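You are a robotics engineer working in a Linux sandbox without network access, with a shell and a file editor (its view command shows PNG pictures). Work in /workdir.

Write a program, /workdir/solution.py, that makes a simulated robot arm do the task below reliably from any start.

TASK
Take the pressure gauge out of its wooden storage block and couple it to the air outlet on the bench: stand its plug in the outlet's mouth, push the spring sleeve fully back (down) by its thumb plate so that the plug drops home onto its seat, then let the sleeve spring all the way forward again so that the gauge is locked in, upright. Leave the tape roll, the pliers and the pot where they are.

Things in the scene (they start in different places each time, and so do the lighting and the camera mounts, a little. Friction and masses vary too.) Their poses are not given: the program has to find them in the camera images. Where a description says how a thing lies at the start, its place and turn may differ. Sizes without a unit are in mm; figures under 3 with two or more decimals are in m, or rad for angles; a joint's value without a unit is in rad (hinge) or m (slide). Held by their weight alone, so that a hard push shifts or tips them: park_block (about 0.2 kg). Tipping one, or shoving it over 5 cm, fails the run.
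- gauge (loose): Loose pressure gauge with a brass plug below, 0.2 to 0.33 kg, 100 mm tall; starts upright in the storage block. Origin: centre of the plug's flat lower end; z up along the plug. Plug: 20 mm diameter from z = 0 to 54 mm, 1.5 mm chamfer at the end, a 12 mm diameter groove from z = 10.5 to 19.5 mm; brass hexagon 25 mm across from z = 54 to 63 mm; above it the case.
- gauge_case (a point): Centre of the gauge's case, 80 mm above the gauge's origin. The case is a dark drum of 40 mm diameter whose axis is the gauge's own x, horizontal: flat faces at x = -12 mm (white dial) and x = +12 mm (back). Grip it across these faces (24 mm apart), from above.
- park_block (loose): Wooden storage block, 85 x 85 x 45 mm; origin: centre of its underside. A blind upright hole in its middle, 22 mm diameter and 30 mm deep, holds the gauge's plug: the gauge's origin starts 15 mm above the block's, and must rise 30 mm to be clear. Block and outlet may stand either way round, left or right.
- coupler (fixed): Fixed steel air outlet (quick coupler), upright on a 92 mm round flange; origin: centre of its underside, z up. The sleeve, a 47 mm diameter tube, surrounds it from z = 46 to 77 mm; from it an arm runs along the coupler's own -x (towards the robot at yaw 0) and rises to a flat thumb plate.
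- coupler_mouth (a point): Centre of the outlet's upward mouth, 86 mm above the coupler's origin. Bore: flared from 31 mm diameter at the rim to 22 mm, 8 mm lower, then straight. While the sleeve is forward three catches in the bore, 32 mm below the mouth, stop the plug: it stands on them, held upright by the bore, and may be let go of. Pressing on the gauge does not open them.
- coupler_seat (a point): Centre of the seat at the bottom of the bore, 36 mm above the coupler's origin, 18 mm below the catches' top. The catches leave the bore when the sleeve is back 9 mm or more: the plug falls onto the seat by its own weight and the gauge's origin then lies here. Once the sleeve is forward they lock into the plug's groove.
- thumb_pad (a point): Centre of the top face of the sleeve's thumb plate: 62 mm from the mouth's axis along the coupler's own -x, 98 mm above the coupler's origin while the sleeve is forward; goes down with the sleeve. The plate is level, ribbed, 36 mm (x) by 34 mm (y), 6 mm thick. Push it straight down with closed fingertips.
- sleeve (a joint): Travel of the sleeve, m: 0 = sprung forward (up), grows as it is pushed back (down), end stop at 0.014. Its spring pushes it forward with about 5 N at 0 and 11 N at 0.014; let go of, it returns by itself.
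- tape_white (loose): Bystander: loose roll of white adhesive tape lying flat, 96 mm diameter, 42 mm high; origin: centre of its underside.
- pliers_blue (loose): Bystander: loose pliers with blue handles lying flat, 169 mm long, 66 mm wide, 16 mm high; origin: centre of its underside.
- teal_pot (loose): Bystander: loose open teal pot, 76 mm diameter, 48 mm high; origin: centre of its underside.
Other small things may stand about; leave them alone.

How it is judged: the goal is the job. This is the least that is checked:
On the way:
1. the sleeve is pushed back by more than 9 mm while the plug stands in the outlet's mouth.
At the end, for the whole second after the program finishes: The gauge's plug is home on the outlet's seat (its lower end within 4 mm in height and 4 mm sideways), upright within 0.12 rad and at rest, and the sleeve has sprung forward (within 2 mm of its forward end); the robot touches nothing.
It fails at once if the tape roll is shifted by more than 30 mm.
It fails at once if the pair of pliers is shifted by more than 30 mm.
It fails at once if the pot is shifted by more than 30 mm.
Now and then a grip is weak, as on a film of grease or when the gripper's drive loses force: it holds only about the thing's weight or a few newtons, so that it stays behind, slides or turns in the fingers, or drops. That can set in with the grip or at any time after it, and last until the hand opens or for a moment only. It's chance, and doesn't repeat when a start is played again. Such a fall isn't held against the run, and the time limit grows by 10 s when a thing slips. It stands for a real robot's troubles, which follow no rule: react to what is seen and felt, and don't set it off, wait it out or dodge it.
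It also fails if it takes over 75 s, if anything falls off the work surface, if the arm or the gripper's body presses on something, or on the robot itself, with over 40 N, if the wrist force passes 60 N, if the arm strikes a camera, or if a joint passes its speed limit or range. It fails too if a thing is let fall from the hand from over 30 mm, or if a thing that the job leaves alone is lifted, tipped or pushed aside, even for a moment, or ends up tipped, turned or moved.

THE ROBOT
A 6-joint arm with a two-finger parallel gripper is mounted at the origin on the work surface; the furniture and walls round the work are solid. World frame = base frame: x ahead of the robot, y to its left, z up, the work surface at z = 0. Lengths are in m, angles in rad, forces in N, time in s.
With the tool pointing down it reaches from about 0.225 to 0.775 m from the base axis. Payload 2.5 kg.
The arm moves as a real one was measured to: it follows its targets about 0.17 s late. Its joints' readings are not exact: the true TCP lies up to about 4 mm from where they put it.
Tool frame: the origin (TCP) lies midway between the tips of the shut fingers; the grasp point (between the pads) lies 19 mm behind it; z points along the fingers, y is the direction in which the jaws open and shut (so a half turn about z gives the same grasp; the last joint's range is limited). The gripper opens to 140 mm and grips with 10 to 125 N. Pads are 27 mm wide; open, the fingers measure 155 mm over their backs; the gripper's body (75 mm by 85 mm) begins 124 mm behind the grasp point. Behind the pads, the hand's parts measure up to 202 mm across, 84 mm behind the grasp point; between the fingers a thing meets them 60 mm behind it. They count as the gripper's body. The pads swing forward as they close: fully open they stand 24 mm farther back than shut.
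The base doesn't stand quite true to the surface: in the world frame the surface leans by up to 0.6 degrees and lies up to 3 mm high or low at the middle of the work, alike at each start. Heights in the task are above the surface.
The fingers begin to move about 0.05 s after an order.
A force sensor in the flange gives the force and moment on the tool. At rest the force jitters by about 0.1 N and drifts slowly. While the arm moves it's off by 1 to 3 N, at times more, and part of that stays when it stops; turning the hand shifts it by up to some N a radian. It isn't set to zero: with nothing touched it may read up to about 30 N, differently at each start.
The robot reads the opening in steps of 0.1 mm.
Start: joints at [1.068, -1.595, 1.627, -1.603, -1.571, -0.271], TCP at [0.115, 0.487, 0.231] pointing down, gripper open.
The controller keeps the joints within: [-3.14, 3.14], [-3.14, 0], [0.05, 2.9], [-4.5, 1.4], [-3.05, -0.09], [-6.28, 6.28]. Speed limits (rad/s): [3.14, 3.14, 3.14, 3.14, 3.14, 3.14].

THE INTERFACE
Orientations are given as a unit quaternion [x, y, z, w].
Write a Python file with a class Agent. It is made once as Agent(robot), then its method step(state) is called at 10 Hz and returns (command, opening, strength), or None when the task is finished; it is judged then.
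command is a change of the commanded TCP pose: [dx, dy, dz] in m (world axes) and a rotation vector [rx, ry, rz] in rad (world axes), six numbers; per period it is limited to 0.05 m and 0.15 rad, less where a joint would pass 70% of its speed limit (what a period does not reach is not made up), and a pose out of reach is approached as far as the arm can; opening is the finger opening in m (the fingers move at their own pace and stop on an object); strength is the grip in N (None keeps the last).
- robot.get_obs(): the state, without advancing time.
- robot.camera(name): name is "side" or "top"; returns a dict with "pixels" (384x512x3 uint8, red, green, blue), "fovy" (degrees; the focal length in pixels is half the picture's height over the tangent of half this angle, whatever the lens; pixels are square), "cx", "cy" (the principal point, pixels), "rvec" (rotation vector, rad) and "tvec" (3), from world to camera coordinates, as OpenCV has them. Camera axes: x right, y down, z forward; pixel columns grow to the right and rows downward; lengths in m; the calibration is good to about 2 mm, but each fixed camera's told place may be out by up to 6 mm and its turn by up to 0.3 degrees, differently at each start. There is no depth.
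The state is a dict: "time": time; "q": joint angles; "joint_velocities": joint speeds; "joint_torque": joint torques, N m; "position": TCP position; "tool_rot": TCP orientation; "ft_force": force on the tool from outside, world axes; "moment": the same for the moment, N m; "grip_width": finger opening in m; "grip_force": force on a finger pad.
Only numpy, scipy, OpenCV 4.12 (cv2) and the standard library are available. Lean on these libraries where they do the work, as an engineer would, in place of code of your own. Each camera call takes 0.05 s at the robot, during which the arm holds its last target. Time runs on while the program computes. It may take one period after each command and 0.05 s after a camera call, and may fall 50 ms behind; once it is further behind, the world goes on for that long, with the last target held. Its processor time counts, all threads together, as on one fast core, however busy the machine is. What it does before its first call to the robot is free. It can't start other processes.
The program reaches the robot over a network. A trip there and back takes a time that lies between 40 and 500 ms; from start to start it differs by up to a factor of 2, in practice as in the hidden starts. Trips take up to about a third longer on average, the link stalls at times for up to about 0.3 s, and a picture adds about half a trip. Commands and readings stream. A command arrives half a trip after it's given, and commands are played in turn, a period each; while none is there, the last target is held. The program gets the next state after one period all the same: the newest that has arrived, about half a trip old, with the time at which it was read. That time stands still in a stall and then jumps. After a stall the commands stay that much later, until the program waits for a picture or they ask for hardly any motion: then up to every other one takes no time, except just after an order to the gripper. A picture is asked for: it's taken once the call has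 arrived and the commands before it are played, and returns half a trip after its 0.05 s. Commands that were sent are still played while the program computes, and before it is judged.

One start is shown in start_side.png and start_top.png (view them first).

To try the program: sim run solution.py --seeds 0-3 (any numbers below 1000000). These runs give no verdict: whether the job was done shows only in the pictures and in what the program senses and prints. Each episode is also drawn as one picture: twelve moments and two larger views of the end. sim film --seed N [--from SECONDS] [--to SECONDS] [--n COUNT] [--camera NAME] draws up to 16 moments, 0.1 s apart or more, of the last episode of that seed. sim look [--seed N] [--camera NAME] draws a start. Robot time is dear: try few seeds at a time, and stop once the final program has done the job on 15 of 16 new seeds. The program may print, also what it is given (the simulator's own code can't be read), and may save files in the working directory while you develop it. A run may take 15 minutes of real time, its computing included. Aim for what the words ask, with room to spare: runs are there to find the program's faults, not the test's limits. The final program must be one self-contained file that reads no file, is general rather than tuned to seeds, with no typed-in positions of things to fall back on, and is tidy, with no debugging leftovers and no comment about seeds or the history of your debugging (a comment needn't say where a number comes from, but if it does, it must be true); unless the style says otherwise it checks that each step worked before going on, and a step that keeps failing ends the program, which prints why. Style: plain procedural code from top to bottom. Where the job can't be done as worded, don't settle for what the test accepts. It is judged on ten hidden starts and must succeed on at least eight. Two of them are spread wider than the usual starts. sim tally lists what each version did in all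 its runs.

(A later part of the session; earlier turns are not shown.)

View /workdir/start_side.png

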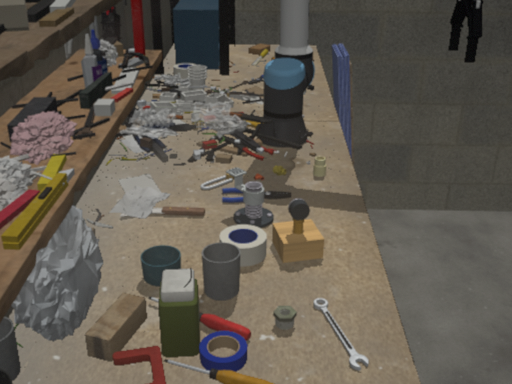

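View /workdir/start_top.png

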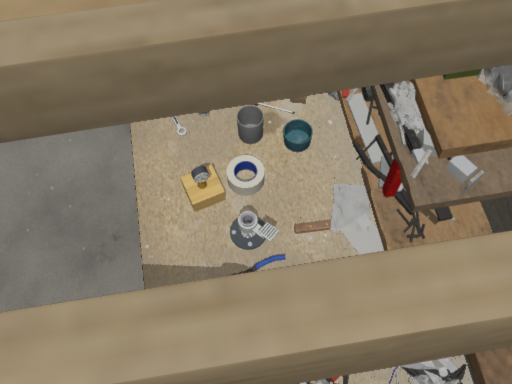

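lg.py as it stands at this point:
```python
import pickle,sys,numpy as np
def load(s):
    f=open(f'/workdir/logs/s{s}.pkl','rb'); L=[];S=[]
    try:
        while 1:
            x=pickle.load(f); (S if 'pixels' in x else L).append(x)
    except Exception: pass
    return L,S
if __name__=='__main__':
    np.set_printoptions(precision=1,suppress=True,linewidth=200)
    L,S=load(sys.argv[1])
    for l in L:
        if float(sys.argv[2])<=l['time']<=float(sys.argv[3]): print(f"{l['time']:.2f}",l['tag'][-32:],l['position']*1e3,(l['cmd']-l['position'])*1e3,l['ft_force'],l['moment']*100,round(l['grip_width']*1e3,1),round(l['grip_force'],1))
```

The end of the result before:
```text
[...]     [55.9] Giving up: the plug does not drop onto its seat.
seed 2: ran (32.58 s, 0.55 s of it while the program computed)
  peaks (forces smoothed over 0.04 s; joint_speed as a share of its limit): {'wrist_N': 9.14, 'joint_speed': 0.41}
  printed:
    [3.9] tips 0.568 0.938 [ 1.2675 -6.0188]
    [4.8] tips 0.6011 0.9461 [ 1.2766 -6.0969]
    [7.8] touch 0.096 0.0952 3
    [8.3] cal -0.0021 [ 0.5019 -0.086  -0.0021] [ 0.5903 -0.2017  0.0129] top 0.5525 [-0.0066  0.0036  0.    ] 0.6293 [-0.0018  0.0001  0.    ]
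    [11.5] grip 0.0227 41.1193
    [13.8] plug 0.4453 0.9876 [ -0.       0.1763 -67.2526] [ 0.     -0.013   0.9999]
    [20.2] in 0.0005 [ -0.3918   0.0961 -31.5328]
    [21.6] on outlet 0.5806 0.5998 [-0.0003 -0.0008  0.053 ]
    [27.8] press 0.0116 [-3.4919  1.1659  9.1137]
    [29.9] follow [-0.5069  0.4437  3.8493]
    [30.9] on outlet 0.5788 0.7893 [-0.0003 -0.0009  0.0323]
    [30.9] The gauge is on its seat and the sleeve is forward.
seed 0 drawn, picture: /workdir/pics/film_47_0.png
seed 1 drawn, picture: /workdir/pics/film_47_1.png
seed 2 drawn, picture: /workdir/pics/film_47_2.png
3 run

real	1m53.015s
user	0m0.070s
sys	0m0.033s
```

View /workdir/pics/film_47_0.png

View /workdir/pics/film_47_1.png

```bash
cd /workdir; python3 lg.py 0 8 10; python3 lg.py 1 12 24; python3 -c "
from lg import *
print(load(0)[0][-1]['q'])"
```

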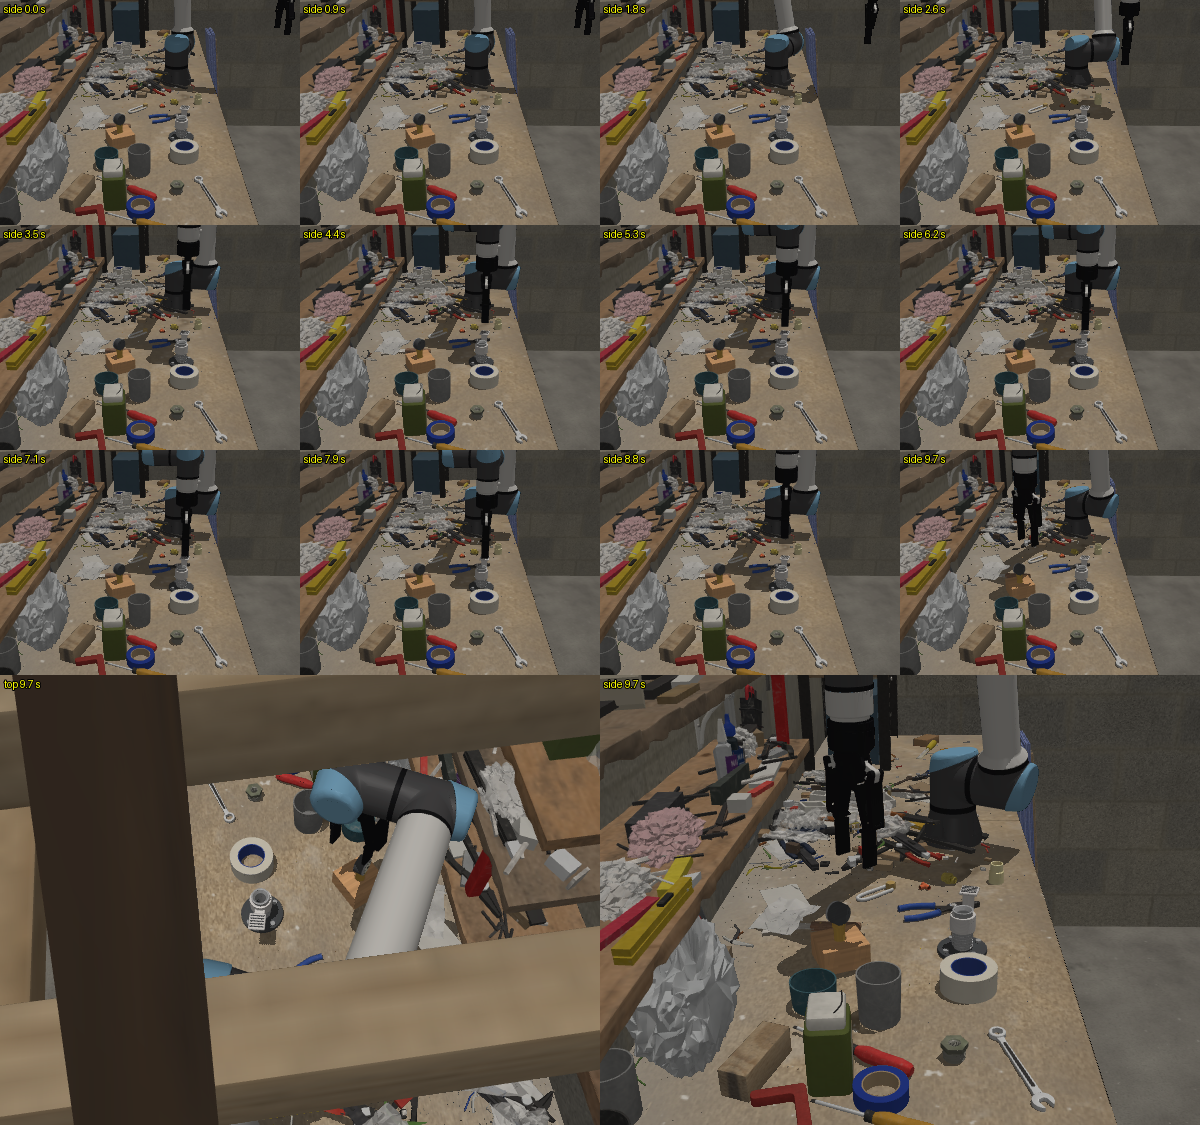

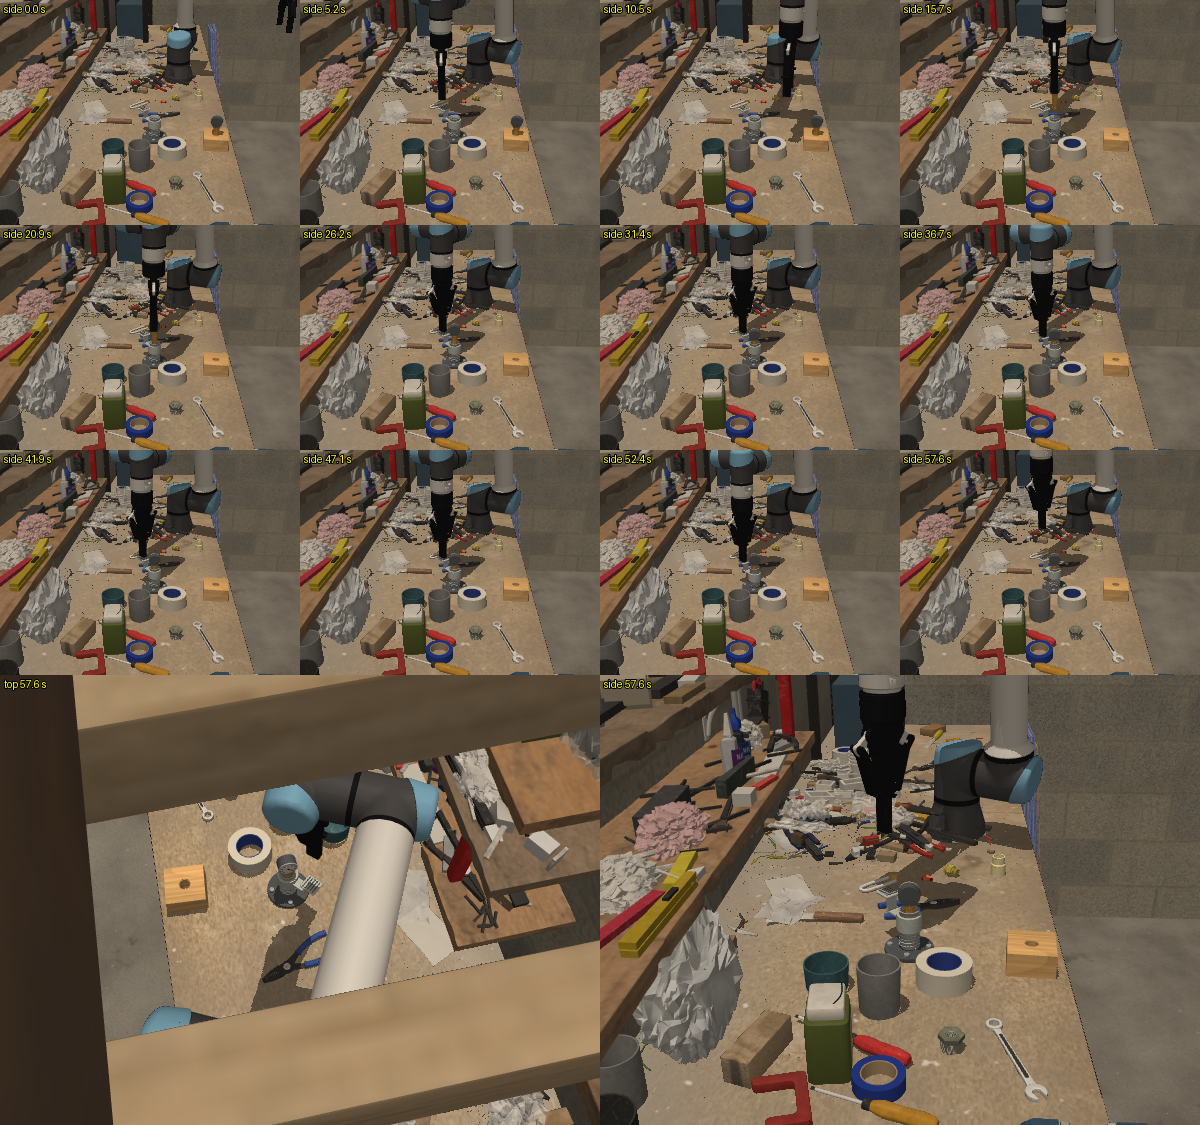

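```text
8.07 calibrate/glide [ 499.6 -109.    93.8] [-0.1  0.  30.4] [ 2.7  7.2 -4.5] [41.7 26.3 -5.5] -0.0 2.4
8.18 calibrate/glide [ 499.6 -109.    93.3] [-0.  -0.  59.6] [ 3.   6.6 -5.2] [32.5  2.5 -6.3] -0.0 2.4
8.27 calibrate/glide [ 499.5 -108.9   96.9] [ 0.  -0.  79.3] [  3.7   5.9 -10.1] [ 11.5 -27.8  -6.4] -0.0 0.2
8.38 calibrate/glide [ 499.4 -108.9  111.4] [ 0.1 -0.  73.6] [  2.7   4.9 -11.9] [ 14.  -19.1  -6.8] -0.0 0.0
8.47 pick_from_block/glide [ 499.9 -109.2  131.9] [ 0.1 -4.1 53.1] [  2.9   5.3 -10.4] [ 12.6 -23.2  -5.8] -0.0 0.0
8.57 pick_from_block/glide [ 500.3 -109.4  157.8] [  1.3 -16.4  27.2] [ 3.5  5.  -9.9] [ 14.5 -20.7  -5.4] -0.0 0.0
8.67 pick_from_block/glide [ 500.2 -109.5  173.4] [  3.7 -36.3  11.6] [ 3.   5.4 -9.5] [ 19.7 -17.6  -8.1] 4.1 0.0
8.78 pick_from_block/glide [ 500.2 -111.7  181.7] [  6.8 -60.1   3.3] [ 4.7  6.6 -9.6] [ 27.2 -18.6  -6.6] 30.7 0.0
8.87 pick_from_block/glide [ 500.9 -118.4  183.9] [  9.8 -83.7   1.1] [  2.5   7.4 -10.3] [ 32.1 -17.7  -7.2] 53.6 0.0
8.97 pick_from_block/glide [ 502.8 -133.8  184.8] [  11.7 -100.8    0.2] [ 3.   5.7 -8.6] [ 31.1 -19.1  -6.6] 70.0 0.0
9.07 pick_from_block/glide [ 505.3 -152.9  185.1] [  13.2 -114.2   -0.1] [ 1.6  5.9 -9.1] [ 26.8 -14.7  -6.7] 70.0 0.0
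9.18 pick_from_block/glide [ 508.9 -181.3  185.2] [  13.1 -116.1   -0.2] [ 1.8  6.6 -9.3] [ 29.1 -16.   -7.2] 70.0 0.0
9.28 pick_from_block/glide [ 512.6 -210.9  185.3] [  12.6 -112.5   -0.3] [ 1.5  6.4 -8.9] [ 19.1 -14.5  -6.7] 70.0 0.0
9.38 pick_from_block/glide [ 516.3 -241.1  185.3] [  11.3 -102.2   -0.3] [ 0.5  6.  -9.2] [ 20.9 -11.5  -6.3] 70.0 0.0
9.45 pick_from_block/glide [ 519.  -264.2  185.4] [ 10.  -91.7  -0.4] [ 0.8  5.8 -8.7] [ 16.6 -13.7  -4.5] 70.0 0.0
9.57 pick_from_block/glide [ 523.2 -300.3  185.3] [  6.4 -59.8  -0.3] [ 0.2  5.1 -9.7] [11.8 -9.4 -6.7] 70.0 0.0
12.00 pick_from_block [652.  -43.2  81.4] [ 0.  -0.  -0.2] [ 0.3 -7.  -2.4] [-6.   1.5 -7.6] 70.0 0.0
12.10 pick_from_block [652.  -43.2  81.2] [ 0.  -0.  -0.1] [ 0.1 -6.4 -2.3] [-4.2  0.9 -7.6] 70.0 0.0
12.18 pick_from_block [652.1 -43.2  81.2] [ 0. -0. -0.] [ 0.  -6.7 -2.2] [-4.9  1.8 -9.2] 56.0 0.0
12.29 pick_from_block [652.1 -43.2  81.2] [ 0. -0. -0.] [ 0.3 -6.4 -1.7] [-6.8  0.5 -9.1] 49.1 0.0
12.40 pick_from_block [652.1 -43.2  81.1] [ 0. -0.  0.] [ 0.1 -6.9 -1.9] [-4.6 -0.7 -7.1] 43.0 0.0
12.50 pick_from_block/set_fingers [652.1 -43.2  81.1] [ 0. -0.  0.] [ 0.2 -6.4 -2.2] [-4.8  1.  -7.9] 37.1 0.0
12.59 pick_from_block/set_fingers [652.1 -43.2  81.1] [ 0. -0.  0.] [ 0.1 -6.  -1.9] [-4.8 -0.5 -8.8] 31.0 0.0
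12.70 pick_from_block/set_fingers [652.1 -43.2  81.1] [ 0. -0. -0.] [ 0.  -6.5 -1.6] [-4.4  0.8 -7.4] 25.0 0.0
12.79 pick_from_block/set_fingers [652.2 -43.3  81.3] [-0.1  0.  -0.2] [-0.4 -6.  -0. ] [-6.   1.3 -8.6] 22.7 41.1
12.90 pick_from_block/glide [652.2 -43.3  81.3] [-0.1  0.   2.4] [-0.2 -6.1 -0.1] [-5.1  2.1 -6.9] 22.7 41.1
13.00 pick_from_block/glide [652.2 -43.3  81.3] [-0.1  0.   9.7] [-0.3 -6.5 -0.2] [-5.7  1.9 -8.1] 22.7 41.1
13.10 pick_from_block/glide [652.2 -43.3  81.3] [-0.1  0.  21.1] [-0.2 -6.6 -0.2] [-5.5  2.3 -8.6] 22.7 41.1
13.20 pick_from_block/glide [651.9 -43.2  81.6] [ 0.2 -0.  35.1] [-0.7 -6.6 -4.8] [-6.2  2.  -6. ] 22.7 40.6
13.30 pick_from_block/glide [651.7 -43.2  84.4] [ 0.3 -0.1 48.2] [ 0.1 -5.3 -5.4] [-7.1  0.5 -7.3] 22.7 40.6
13.38 pick_from_block/glide [651.7 -43.2  89.7] [ 0.3 -0.1 58.8] [-0.1 -5.6 -6.3] [-5.8  2.1 -8.7] 22.7 40.6
13.49 pick_from_block/glide [651.8 -43.2 100.6] [ 0.2 -0.1 62.3] [-0.8 -6.1 -6. ] [-4.7  1.5 -7.6] 22.7 40.6
13.59 pick_from_block/glide [652.  -43.2 113.2] [ 0.1 -0.  61.1] [-0.2 -7.1 -6.5] [-5.6  2.2 -8.2] 22.7 40.6
13.69 pick_from_block/glide [652.  -43.2 127.7] [ 0.  -0.  53.9] [ 0.3 -5.9 -6.6] [-6.7  2.2 -6.6] 22.7 40.6
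13.78 pick_from_block/glide [652.1 -43.3 141.7] [-0.1  0.  42.4] [-0.3 -6.5 -5.8] [-8.   1.2 -8.1] 22.7 40.6
13.89 stand_in_outlet/move/glide [652.2 -43.3 157.3] [-1.8 -3.3 26.8] [-0.3 -6.8 -6. ] [-6.3  1.6 -5.5] 22.7 40.6
14.00 stand_in_outlet/move/glide [652.2 -43.3 170. ] [ -6.6 -13.2  14.1] [ 0.3 -6.3 -5. ] [-6.1  2.5 -7.5] 22.7 40.7
14.10 stand_in_outlet/move/glide [652.1 -43.3 177.9] [-14.2 -28.9   6.2] [-0.5 -5.6 -4.9] [-5.9  1.1 -6.8] 22.7 40.7
14.20 stand_in_outlet/move/glide [651.7 -44.  181.9] [-23.7 -48.7   2.3] [ 0.8 -5.2 -4.9] [-0.7 -3.2 -8.8] 22.7 40.7
14.30 stand_in_outlet/move/glide [649.8 -47.6 183.2] [-33.5 -68.9   0.9] [ 0.3 -5.2 -5.6] [ 5.3 -5.4 -6.9] 22.7 40.6
14.40 stand_in_outlet/move/glide [645.6 -56.4 183.6] [-41.6 -85.7   0.5] [ 0.4 -4.4 -4.6] [ 9.4 -6.  -5.6] 22.7 40.6
14.50 stand_in_outlet/move/glide [638.8 -70.6 183.8] [-47.3 -97.    0.4] [ 0.  -3.4 -6.7] [ 4.8 -4.8 -5.9] 22.7 40.6
14.59 stand_in_outlet/move/glide [630.5 -87.9 183.8] [ -50.7 -103.6    0.3] [ 0.7 -4.  -5.9] [ 4.9 -4.5 -7.1] 22.7 40.6
14.69 stand_in_outlet/move/glide [ 619.8 -110.2  183.9] [ -49.9 -101.7    0.3] [ 1.1 -5.6 -5.3] [-0.4 -3.1 -6.7] 22.7 40.6
14.79 stand_in_outlet/move/glide [ 608.  -134.7  183.9] [-45.8 -93.    0.3] [ 1.9 -6.  -5.1] [-3.5 -2.7 -8.1] 22.7 40.6
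14.90 stand_in_outlet/move/glide [ 594.9 -161.6  183.9] [-37.5 -75.9   0.2] [ 0.9 -5.8 -5.2] [-9.6  0.8 -5.9] 22.7 40.6
15.00 stand_in_outlet/move/glide [ 583.4 -185.2  183.9] [-27.7 -55.7   0.3] [ 1.4 -6.7 -4.5] [-13.5   2.3  -5.7] 22.7 40.6
15.10 stand_in_outlet/move [ 573.3 -205.7  183.9] [-17.5 -35.2   0.3] [-0.1 -7.4 -4.4] [-15.5   4.9  -6. ] 22.7 40.6
15.20 stand_in_outlet/move [ 565.2 -222.   183.9] [ -9.4 -18.9   0.3] [ 0.7 -6.4 -6.7] [-19.1   7.6  -6.5] 22.7 40.6
15.30 stand_in_outlet/move [ 559.7 -232.8  183.8] [-4.  -8.1  0.3] [ 0.  -5.4 -5.9] [-21.5   6.5  -5.4] 22.7 40.6
15.40 stand_in_outlet/move [ 557.  -238.1  183.8] [-1.3 -2.8  0.3] [ 1.4 -5.5 -5.2] [-17.5   1.9  -6.3] 22.7 40.6
15.50 stand_in_outlet/move/glide [ 556.1 -240.   183.8] [-0.3 -1.1 -2.2] [ 1.5 -5.7 -5.5] [-8.8 -1.4 -5.4] 22.7 40.6
15.91 stand_in_outlet/move/glide [ 555.6 -240.8  183.8] [-0.  -0.8 -8.9] [ 0.9 -4.7 -5.7] [-7.3 -1.9 -5.9] 22.7 40.7
16.01 stand_in_outlet/move/glide [ 555.6 -240.8  183.8] [ -0.2  -1.4 -17.2] [ 0.8 -5.4 -5.4] [-6.1 -1.  -5.2] 22.7 40.7
16.11 stand_in_outlet/move/glide [ 555.7 -240.9  183. ] [ -0.3  -1.9 -23. ] [ 0.5 -6.2 -4.9] [-6.3 -1.4 -7.1] 22.7 40.7
16.20 stand_in_outlet/move/glide [ 555.6 -241.1  180. ] [ -0.3  -1.8 -22.5] [ 0.1 -5.2 -4.4] [-4.8 -1.4 -6.9] 22.7 40.7
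16.30 stand_in_outlet/move [ 555.6 -241.6  174.1] [ -0.3  -1.3 -16.7] [ 0.9 -4.5 -4.8] [-5.2 -2.6 -5.8] 22.7 40.7
16.40 stand_in_outlet/move [ 555.4 -242.1  167.1] [-0.1 -0.8 -9.7] [ 0.9 -5.7 -5.1] [-8.4 -1.4 -5.6] 22.7 40.6
16.49 stand_in_outlet/move [ 555.2 -242.5  161.8] [ 0.1 -0.5 -4.4] [ 0.5 -5.2 -5.2] [-6.4 -0.7 -6.3] 22.7 40.6
16.60 and_in_outlet/feel_in/mean_force [ 555.2 -242.7  158.5] [ 0.2 -0.2 -1.1] [ 0.8 -5.1 -5.2] [-6.9 -1.6 -4.8] 22.7 40.6
16.71 and_in_outlet/feel_in/mean_force [ 555.2 -242.8  157.5] [ 0.2 -0.2 -0.1] [ 0.7 -5.1 -4.9] [-5.3 -2.3 -5.5] 22.7 40.6
16.81 and_in_outlet/feel_in/mean_force [ 555.2 -242.8  157.2] [ 0.1 -0.1  0.2] [ 0.4 -5.  -4.4] [-6.  -1.3 -6. ] 22.7 40.6
16.90 and_in_outlet/feel_in/mean_force [ 555.2 -242.8  157.2] [ 0.1 -0.1  0.3] [ 0.8 -5.2 -4.6] [-7.6 -1.5 -4.5] 22.7 40.6
17.01 stand_in_outlet/feel_in [ 555.2 -242.8  157.1] [ 0.1 -0.1 -0.4] [ 0.4 -5.3 -4.6] [-6.4 -2.1 -4.1] 22.7 40.6
17.11 stand_in_outlet/feel_in [ 555.2 -242.8  157.1] [ 0.1 -0.1 -1.2] [ 0.4 -5.4 -4.2] [-3.4 -1.  -5.6] 22.7 40.6
17.21 stand_in_outlet/feel_in [ 555.2 -242.8  157.1] [ 0.1 -0.1 -1.9] [ 0.3 -5.  -4.3] [-6.1 -3.1 -5.3] 22.7 40.6
17.28 stand_in_outlet/feel_in [ 555.2 -242.9  157. ] [ 0.1 -0.1 -2.2] [ 1.  -5.3 -4.2] [-6.8 -0.3 -5.6] 22.7 40.6
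17.40 stand_in_outlet/feel_in [ 555.2 -242.8  156.4] [ 0.1 -0.1 -2.2] [ 0.8 -5.6 -4.6] [-6.6 -1.6 -5.8] 22.7 40.6
17.50 stand_in_outlet/feel_in [ 555.2 -242.8  155.8] [ 0.1 -0.1 -2.2] [ 1.  -5.4 -5. ] [-5.  -1.7 -5.7] 22.7 40.6
17.61 stand_in_outlet/feel_in [ 555.2 -242.8  155.1] [ 0.1 -0.1 -2.2] [ 0.4 -5.1 -4.6] [-6.3 -1.6 -6. ] 22.7 40.6
17.69 stand_in_outlet/feel_in [ 555.2 -242.8  154.6] [ 0.1 -0.1 -2.2] [ 1.  -4.9 -5.2] [-7.2 -1.9 -4.9] 22.7 40.6
17.81 stand_in_outlet/feel_in [ 555.2 -242.8  153.9] [ 0.1 -0.1 -2.2] [ 0.8 -4.9 -4.3] [-4.7 -1.7 -5.5] 22.7 40.6
17.90 stand_in_outlet/feel_in [ 555.2 -242.8  153.3] [ 0.1 -0.1 -2.2] [ 1.1 -4.7 -4.9] [-5.  -2.3 -5. ] 22.7 40.6
18.01 stand_in_outlet/feel_in [ 555.2 -242.8  152.7] [ 0.1 -0.1 -2.2] [ 0.7 -4.9 -4.8] [-6.3 -2.3 -4.5] 22.7 40.6
18.10 stand_in_outlet/feel_in [ 555.2 -242.8  152.2] [ 0.1 -0.1 -2.2] [ 1.2 -5.1 -4.7] [-5.7 -1.4 -5.3] 22.7 40.6
18.21 stand_in_outlet/feel_in [ 555.2 -242.8  151.5] [ 0.1 -0.1 -2.2] [ 0.7 -5.4 -4.9] [-5.1 -2.3 -6.4] 22.7 40.6
18.28 stand_in_outlet/feel_in [ 555.2 -242.8  151. ] [ 0.1 -0.1 -2.2] [ 1.1 -5.6 -4. ] [-4.6 -3.1 -5.4] 22.7 40.6
18.40 stand_in_outlet/feel_in [ 555.2 -242.8  150.3] [ 0.1 -0.1 -2.2] [ 1.3 -5.7 -4.7] [-6. -2. -5.] 22.7 40.6
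18.51 stand_in_outlet/feel_in [ 555.2 -242.8  149.7] [ 0.1 -0.1 -2.2] [ 0.4 -5.8 -4.6] [-5.8 -2.6 -6.3] 22.7 40.6
18.61 stand_in_outlet/feel_in [ 555.2 -242.8  149.1] [ 0.1 -0.1 -2.2] [ 0.9 -5.4 -5. ] [-5.7 -0.3 -7.3] 22.7 40.6
18.71 stand_in_outlet/feel_in [ 555.2 -242.8  148.5] [ 0.1 -0.1 -2.2] [ 0.9 -6.1 -4.8] [-7.4 -2.7 -5.2] 22.7 40.6
18.78 stand_in_outlet/feel_in [ 555.2 -242.8  148. ] [ 0.1 -0.1 -2.2] [ 0.6 -5.6 -4.9] [-5.7 -1.5 -5.1] 22.7 40.6
18.91 stand_in_outlet/feel_in [ 555.2 -242.8  147.2] [ 0.1 -0.1 -2.1] [ 1.3 -6.2 -5.1] [-6.9 -0.8 -5.7] 22.7 40.6
19.01 stand_in_outlet/feel_in [ 555.2 -242.8  146.6] [ 0.1 -0.1 -2.2] [ 1.2 -6.4 -4.4] [-7.3 -7.6 -5.7] 22.7 40.6
19.09 stand_in_outlet/feel_in [ 555.2 -242.8  146.3] [ 0.1 -0.1 -2.2] [ 1.7 -6.5 -4.2] [ -8.8 -22.6  -7.2] 22.7 40.7
19.20 stand_in_outlet/feel_in [ 555.3 -242.9  145.8] [ 0.1 -0.1 -2.2] [ 2.1 -6.2 -3.1] [ -8.5 -47.4  -5.7] 22.7 40.8
19.30 stand_in_outlet/feel_in [ 555.4 -242.9  145.3] [ 0.2 -0.1 -2.2] [ 3.  -6.2 -4.5] [ -9.4 -82.4  -7.8] 22.7 40.7
19.41 stand_in_outlet/feel_in [ 555.4 -242.8  144.6] [ 0.3 -0.1 -2.2] [ 3.8 -6.1 -4.6] [-13.6 -89.6  -8. ] 22.7 40.7
19.51 stand_in_outlet/feel_in [ 555.5 -242.8  144.1] [ 0.3 -0.1 -2.2] [ 3.5 -6.2 -4.4] [-11.5 -82.4  -8.8] 22.7 40.7
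19.61 stand_in_outlet/feel_in [ 555.5 -242.8  143.6] [ 0.2 -0.1 -2.2] [ 2.7 -6.1 -4.5] [ -9.5 -69.1  -5.7] 22.7 40.7
19.71 stand_in_outlet/feel_in [ 555.7 -242.9  143.2] [ 0.1 -0.  -1.8] [ 1.1 -5.5  0.8] [ 19.6 -10.5  -6.5] 22.7 41.2
19.80 stand_in_outlet/feel_in [ 555.9 -243.   143. ] [-0.1  0.  -1.6] [ 0.1 -5.   5.3] [46.3 49.4 -7.9] 22.7 41.7
19.91 stand_in_outlet/feel_in [ 556.  -243.1  142.7] [-0.1  0.1 -1.4] [-0.6 -4.9  8.2] [53.8 73.4 -7.1] 22.7 42.0
20.00 stand_in_outlet/feel_in [ 556.1 -243.1  142.6] [-0.2  0.1 -1.2] [-1.2 -3.9 10.1] [66.9 96.1 -8.5] 22.7 42.2
20.11 stand_in_outlet/feel_in [ 556.1 -243.   141.9] [ 0.3 -0.1 -2.2] [ 4.7 -5.8 -4.9] [ -15.4 -150.2   -7. ] 22.7 40.7
20.20 stand_in_outlet/feel_in [ 556.2 -242.9  141.5] [ 0.4 -0.1 -3.4] [ 4.5 -5.6 -3.9] [ -14.1 -147.1   -6.8] 22.7 40.7
20.31 stand_in_outlet/feel_in [ 556.3 -242.9  141.4] [ 0.4 -0.1 -5. ] [ 4.2 -5.7 -4.6] [ -11.1 -138.5   -6.6] 22.7 40.7
20.41 stand_in_outlet/feel_in [ 556.4 -242.9  141. ] [ 0.4 -0.1 -5. ] [ 3.8 -5.7 -4.5] [ -10.2 -112.7   -6.4] 22.7 40.7
20.51 stand_in_outlet/feel_in [ 556.5 -242.9  139.8] [ 0.3 -0.1 -5. ] [ 3.5 -5.8 -4.6] [-13.8 -83.9  -8.1] 22.7 40.7
20.60 stand_in_outlet/feel_in [ 556.6 -242.9  138.4] [ 0.2 -0.1 -5. ] [ 2.3 -6.1 -4.4] [-15.  -67.4  -6.1] 22.7 40.7
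20.70 stand_in_outlet/feel_in [ 556.7 -242.9  136.9] [ 0.2 -0.1 -5. ] [ 2.6 -6.3 -3.8] [-16.5 -59.8  -6.9] 22.7 40.7
20.81 stand_in_outlet/feel_in [ 556.8 -242.9  135.9] [ 0.1 -0.1 -5. ] [ 1.9 -6.7 -3.9] [-13.4 -47.1  -6. ] 22.7 40.7
20.91 stand_in_outlet/feel_in [ 556.8 -242.9  134.8] [ 0.1 -0.1 -5. ] [ 1.4 -6.4 -4.9] [-13.4 -38.3  -5.7] 22.7 40.7
21.01 stand_in_outlet/feel_in [ 556.8 -242.9  133.4] [ 0.1 -0.1 -5. ] [ 2.  -5.6 -4.6] [-10.4 -38.9  -4.9] 22.7 40.7
21.11 stand_in_outlet/feel_in [ 556.8 -242.9  132.1] [ 0.1 -0.1 -5. ] [ 1.8 -6.3 -4.8] [-13.  -36.7  -7.5] 22.7 40.7
21.21 stand_in_outlet/feel_in [ 556.8 -243.   131. ] [ 0.1 -0.1 -5. ] [ 2.3 -6.2 -4.8] [-13.  -36.5  -7.7] 22.7 40.7
21.31 stand_in_outlet/feel_in [ 556.9 -242.9  129.8] [ 0.1 -0.1 -5. ] [ 2.  -5.7 -4.6] [-12.8 -35.7  -5.3] 22.7 40.7
21.40 stand_in_outlet/feel_in [ 556.9 -242.9  128.6] [ 0.1 -0.  -5. ] [ 1.8 -5.6 -4.6] [-12.3 -34.9  -5.1] 22.7 40.7
21.51 stand_in_outlet/feel_in [ 556.9 -242.9  127.3] [ 0.1 -0.  -3.6] [ 1.4 -5.6 -4.9] [-11.4 -31.5  -5.4] 22.7 40.7
21.60 stand_in_outlet/feel_in [ 556.9 -242.9  126.1] [ 0.1 -0.  -2.5] [ 1.6 -5.8 -4.6] [-10.9 -29.5  -7.2] 22.7 40.7
21.70 stand_in_outlet/feel_in [ 556.9 -242.9  124.9] [ 0.1 -0.  -2. ] [ 1.5 -5.8 -4.3] [-12.9 -31.4  -5.4] 22.7 40.7
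21.81 stand_in_outlet/feel_in [ 556.9 -242.9  123.9] [ 0.1 -0.1 -1.8] [ 2.2 -5.8 -4.3] [-11.9 -38.   -5.8] 22.7 40.7
21.90 stand_in_outlet/feel_in [ 557.  -242.9  123.6] [ 0.1 -0.  -2.2] [ 2.2 -5.  -4.2] [ -9.6 -38.2  -5.4] 22.7 40.7
22.01 stand_in_outlet/feel_in [ 557.  -242.9  123.3] [ 0.1 -0.  -1.9] [ 2.1 -5.3 -4.7] [ -7.8 -34.2  -5.1] 22.7 40.7
22.10 stand_in_outlet/feel_in [ 557.  -242.9  122.8] [ 0.1 -0.  -1.4] [ 2.1 -5.2 -4.4] [ -7.1 -35.1  -5.2] 22.7 40.7
22.20 stand_in_outlet/feel_in [ 557.  -242.8  122.2] [ 0.1 -0.  -0.7] [ 1.8 -5.8 -4.2] [-10.3 -33.3  -5.7] 22.7 40.7
22.31 stand_in_outlet/set_fingers [ 557.  -242.8  121.5] [ 0.1 -0.1 -0.1] [ 2.  -5.8 -4.8] [-10.9 -34.5  -4.8] 22.7 40.7
22.40 stand_in_outlet/set_fingers [ 557.1 -242.8  121.3] [ 0.1 -0.1  0.1] [ 1.6 -5.3 -4.4] [-12.8 -32.9  -7.1] 22.7 40.7
22.51 stand_in_outlet/set_fingers [ 557.1 -242.8  121.2] [ 0.  -0.1  0.2] [ 1.7 -5.5 -4.5] [-10.1 -29.7  -5.6] 22.7 40.7
22.60 stand_in_outlet/set_fingers [ 557.1 -242.9  121.4] [ 0.  -0.   0.1] [ 0.8 -4.9 -1.3] [-5.3 -2.3 -6.2] 38.7 0.0
22.70 move/glide [ 557.1 -242.9  121.4] [-0.  0.  8.] [ 0.7 -5.4 -1.7] [-5.  -2.1 -6.9] 59.5 0.0
22.81 move/glide [ 557.1 -242.9  121.4] [-0.  -0.  28.9] [ 1.1 -5.  -1.7] [-5.6  0.6 -5.2] 60.0 0.0
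22.90 move/glide [ 557.1 -242.9  121.4] [-0.  -0.  54.7] [ 1.  -5.1 -1.6] [-3.6 -0.2 -5.9] 60.0 0.0
23.01 move/glide [ 557.  -242.8  123. ] [ 0.1 -0.1 74. ] [ 0.9 -5.  -2.3] [-4.7 -2.  -5.5] 60.0 0.0
23.11 move/glide [ 556.9 -242.8  131.1] [ 0.2 -0.1 73.9] [ 0.6 -5.4 -4.9] [-6.9  0.3 -4.2] 60.0 0.0
23.20 move [ 557.2 -242.9  146.5] [-0.   0.  58.5] [ 2.5 -5.  -3.8] [-7.4  0.6 -6.6] 60.0 0.0
23.31 move [ 557.5 -243.2  170.2] [-0.4  0.3 34.8] [ 1.1 -6.  -2.5] [-7.5  1.3 -6.7] 60.0 0.0
23.41 move [ 557.7 -243.3  189.1] [-0.5  0.4 15.9] [ 1.  -5.3 -1.3] [-7.9 -1.1 -6.8] 60.0 0.0
23.50 move [ 557.5 -243.2  199.1] [-0.4  0.3  5.9] [ 0.5 -5.4 -2. ] [-4.8  2.4 -5.1] 60.0 0.0
23.61 move [ 557.3 -243.   203.4] [-0.2  0.1  1.6] [ 1.  -5.2 -2.7] [-7.4  0.6 -4.5] 60.0 0.0
23.71 work_sleeve/glide [ 557.2 -242.9  204.5] [-1.2 -0.6  0.1] [ 1.7 -5.4 -3. ] [-6.6 -0.5 -6.7] 60.0 0.0
[-0.745104 -1.335588  1.456104 -1.69128  -1.570836 -2.705172]
```

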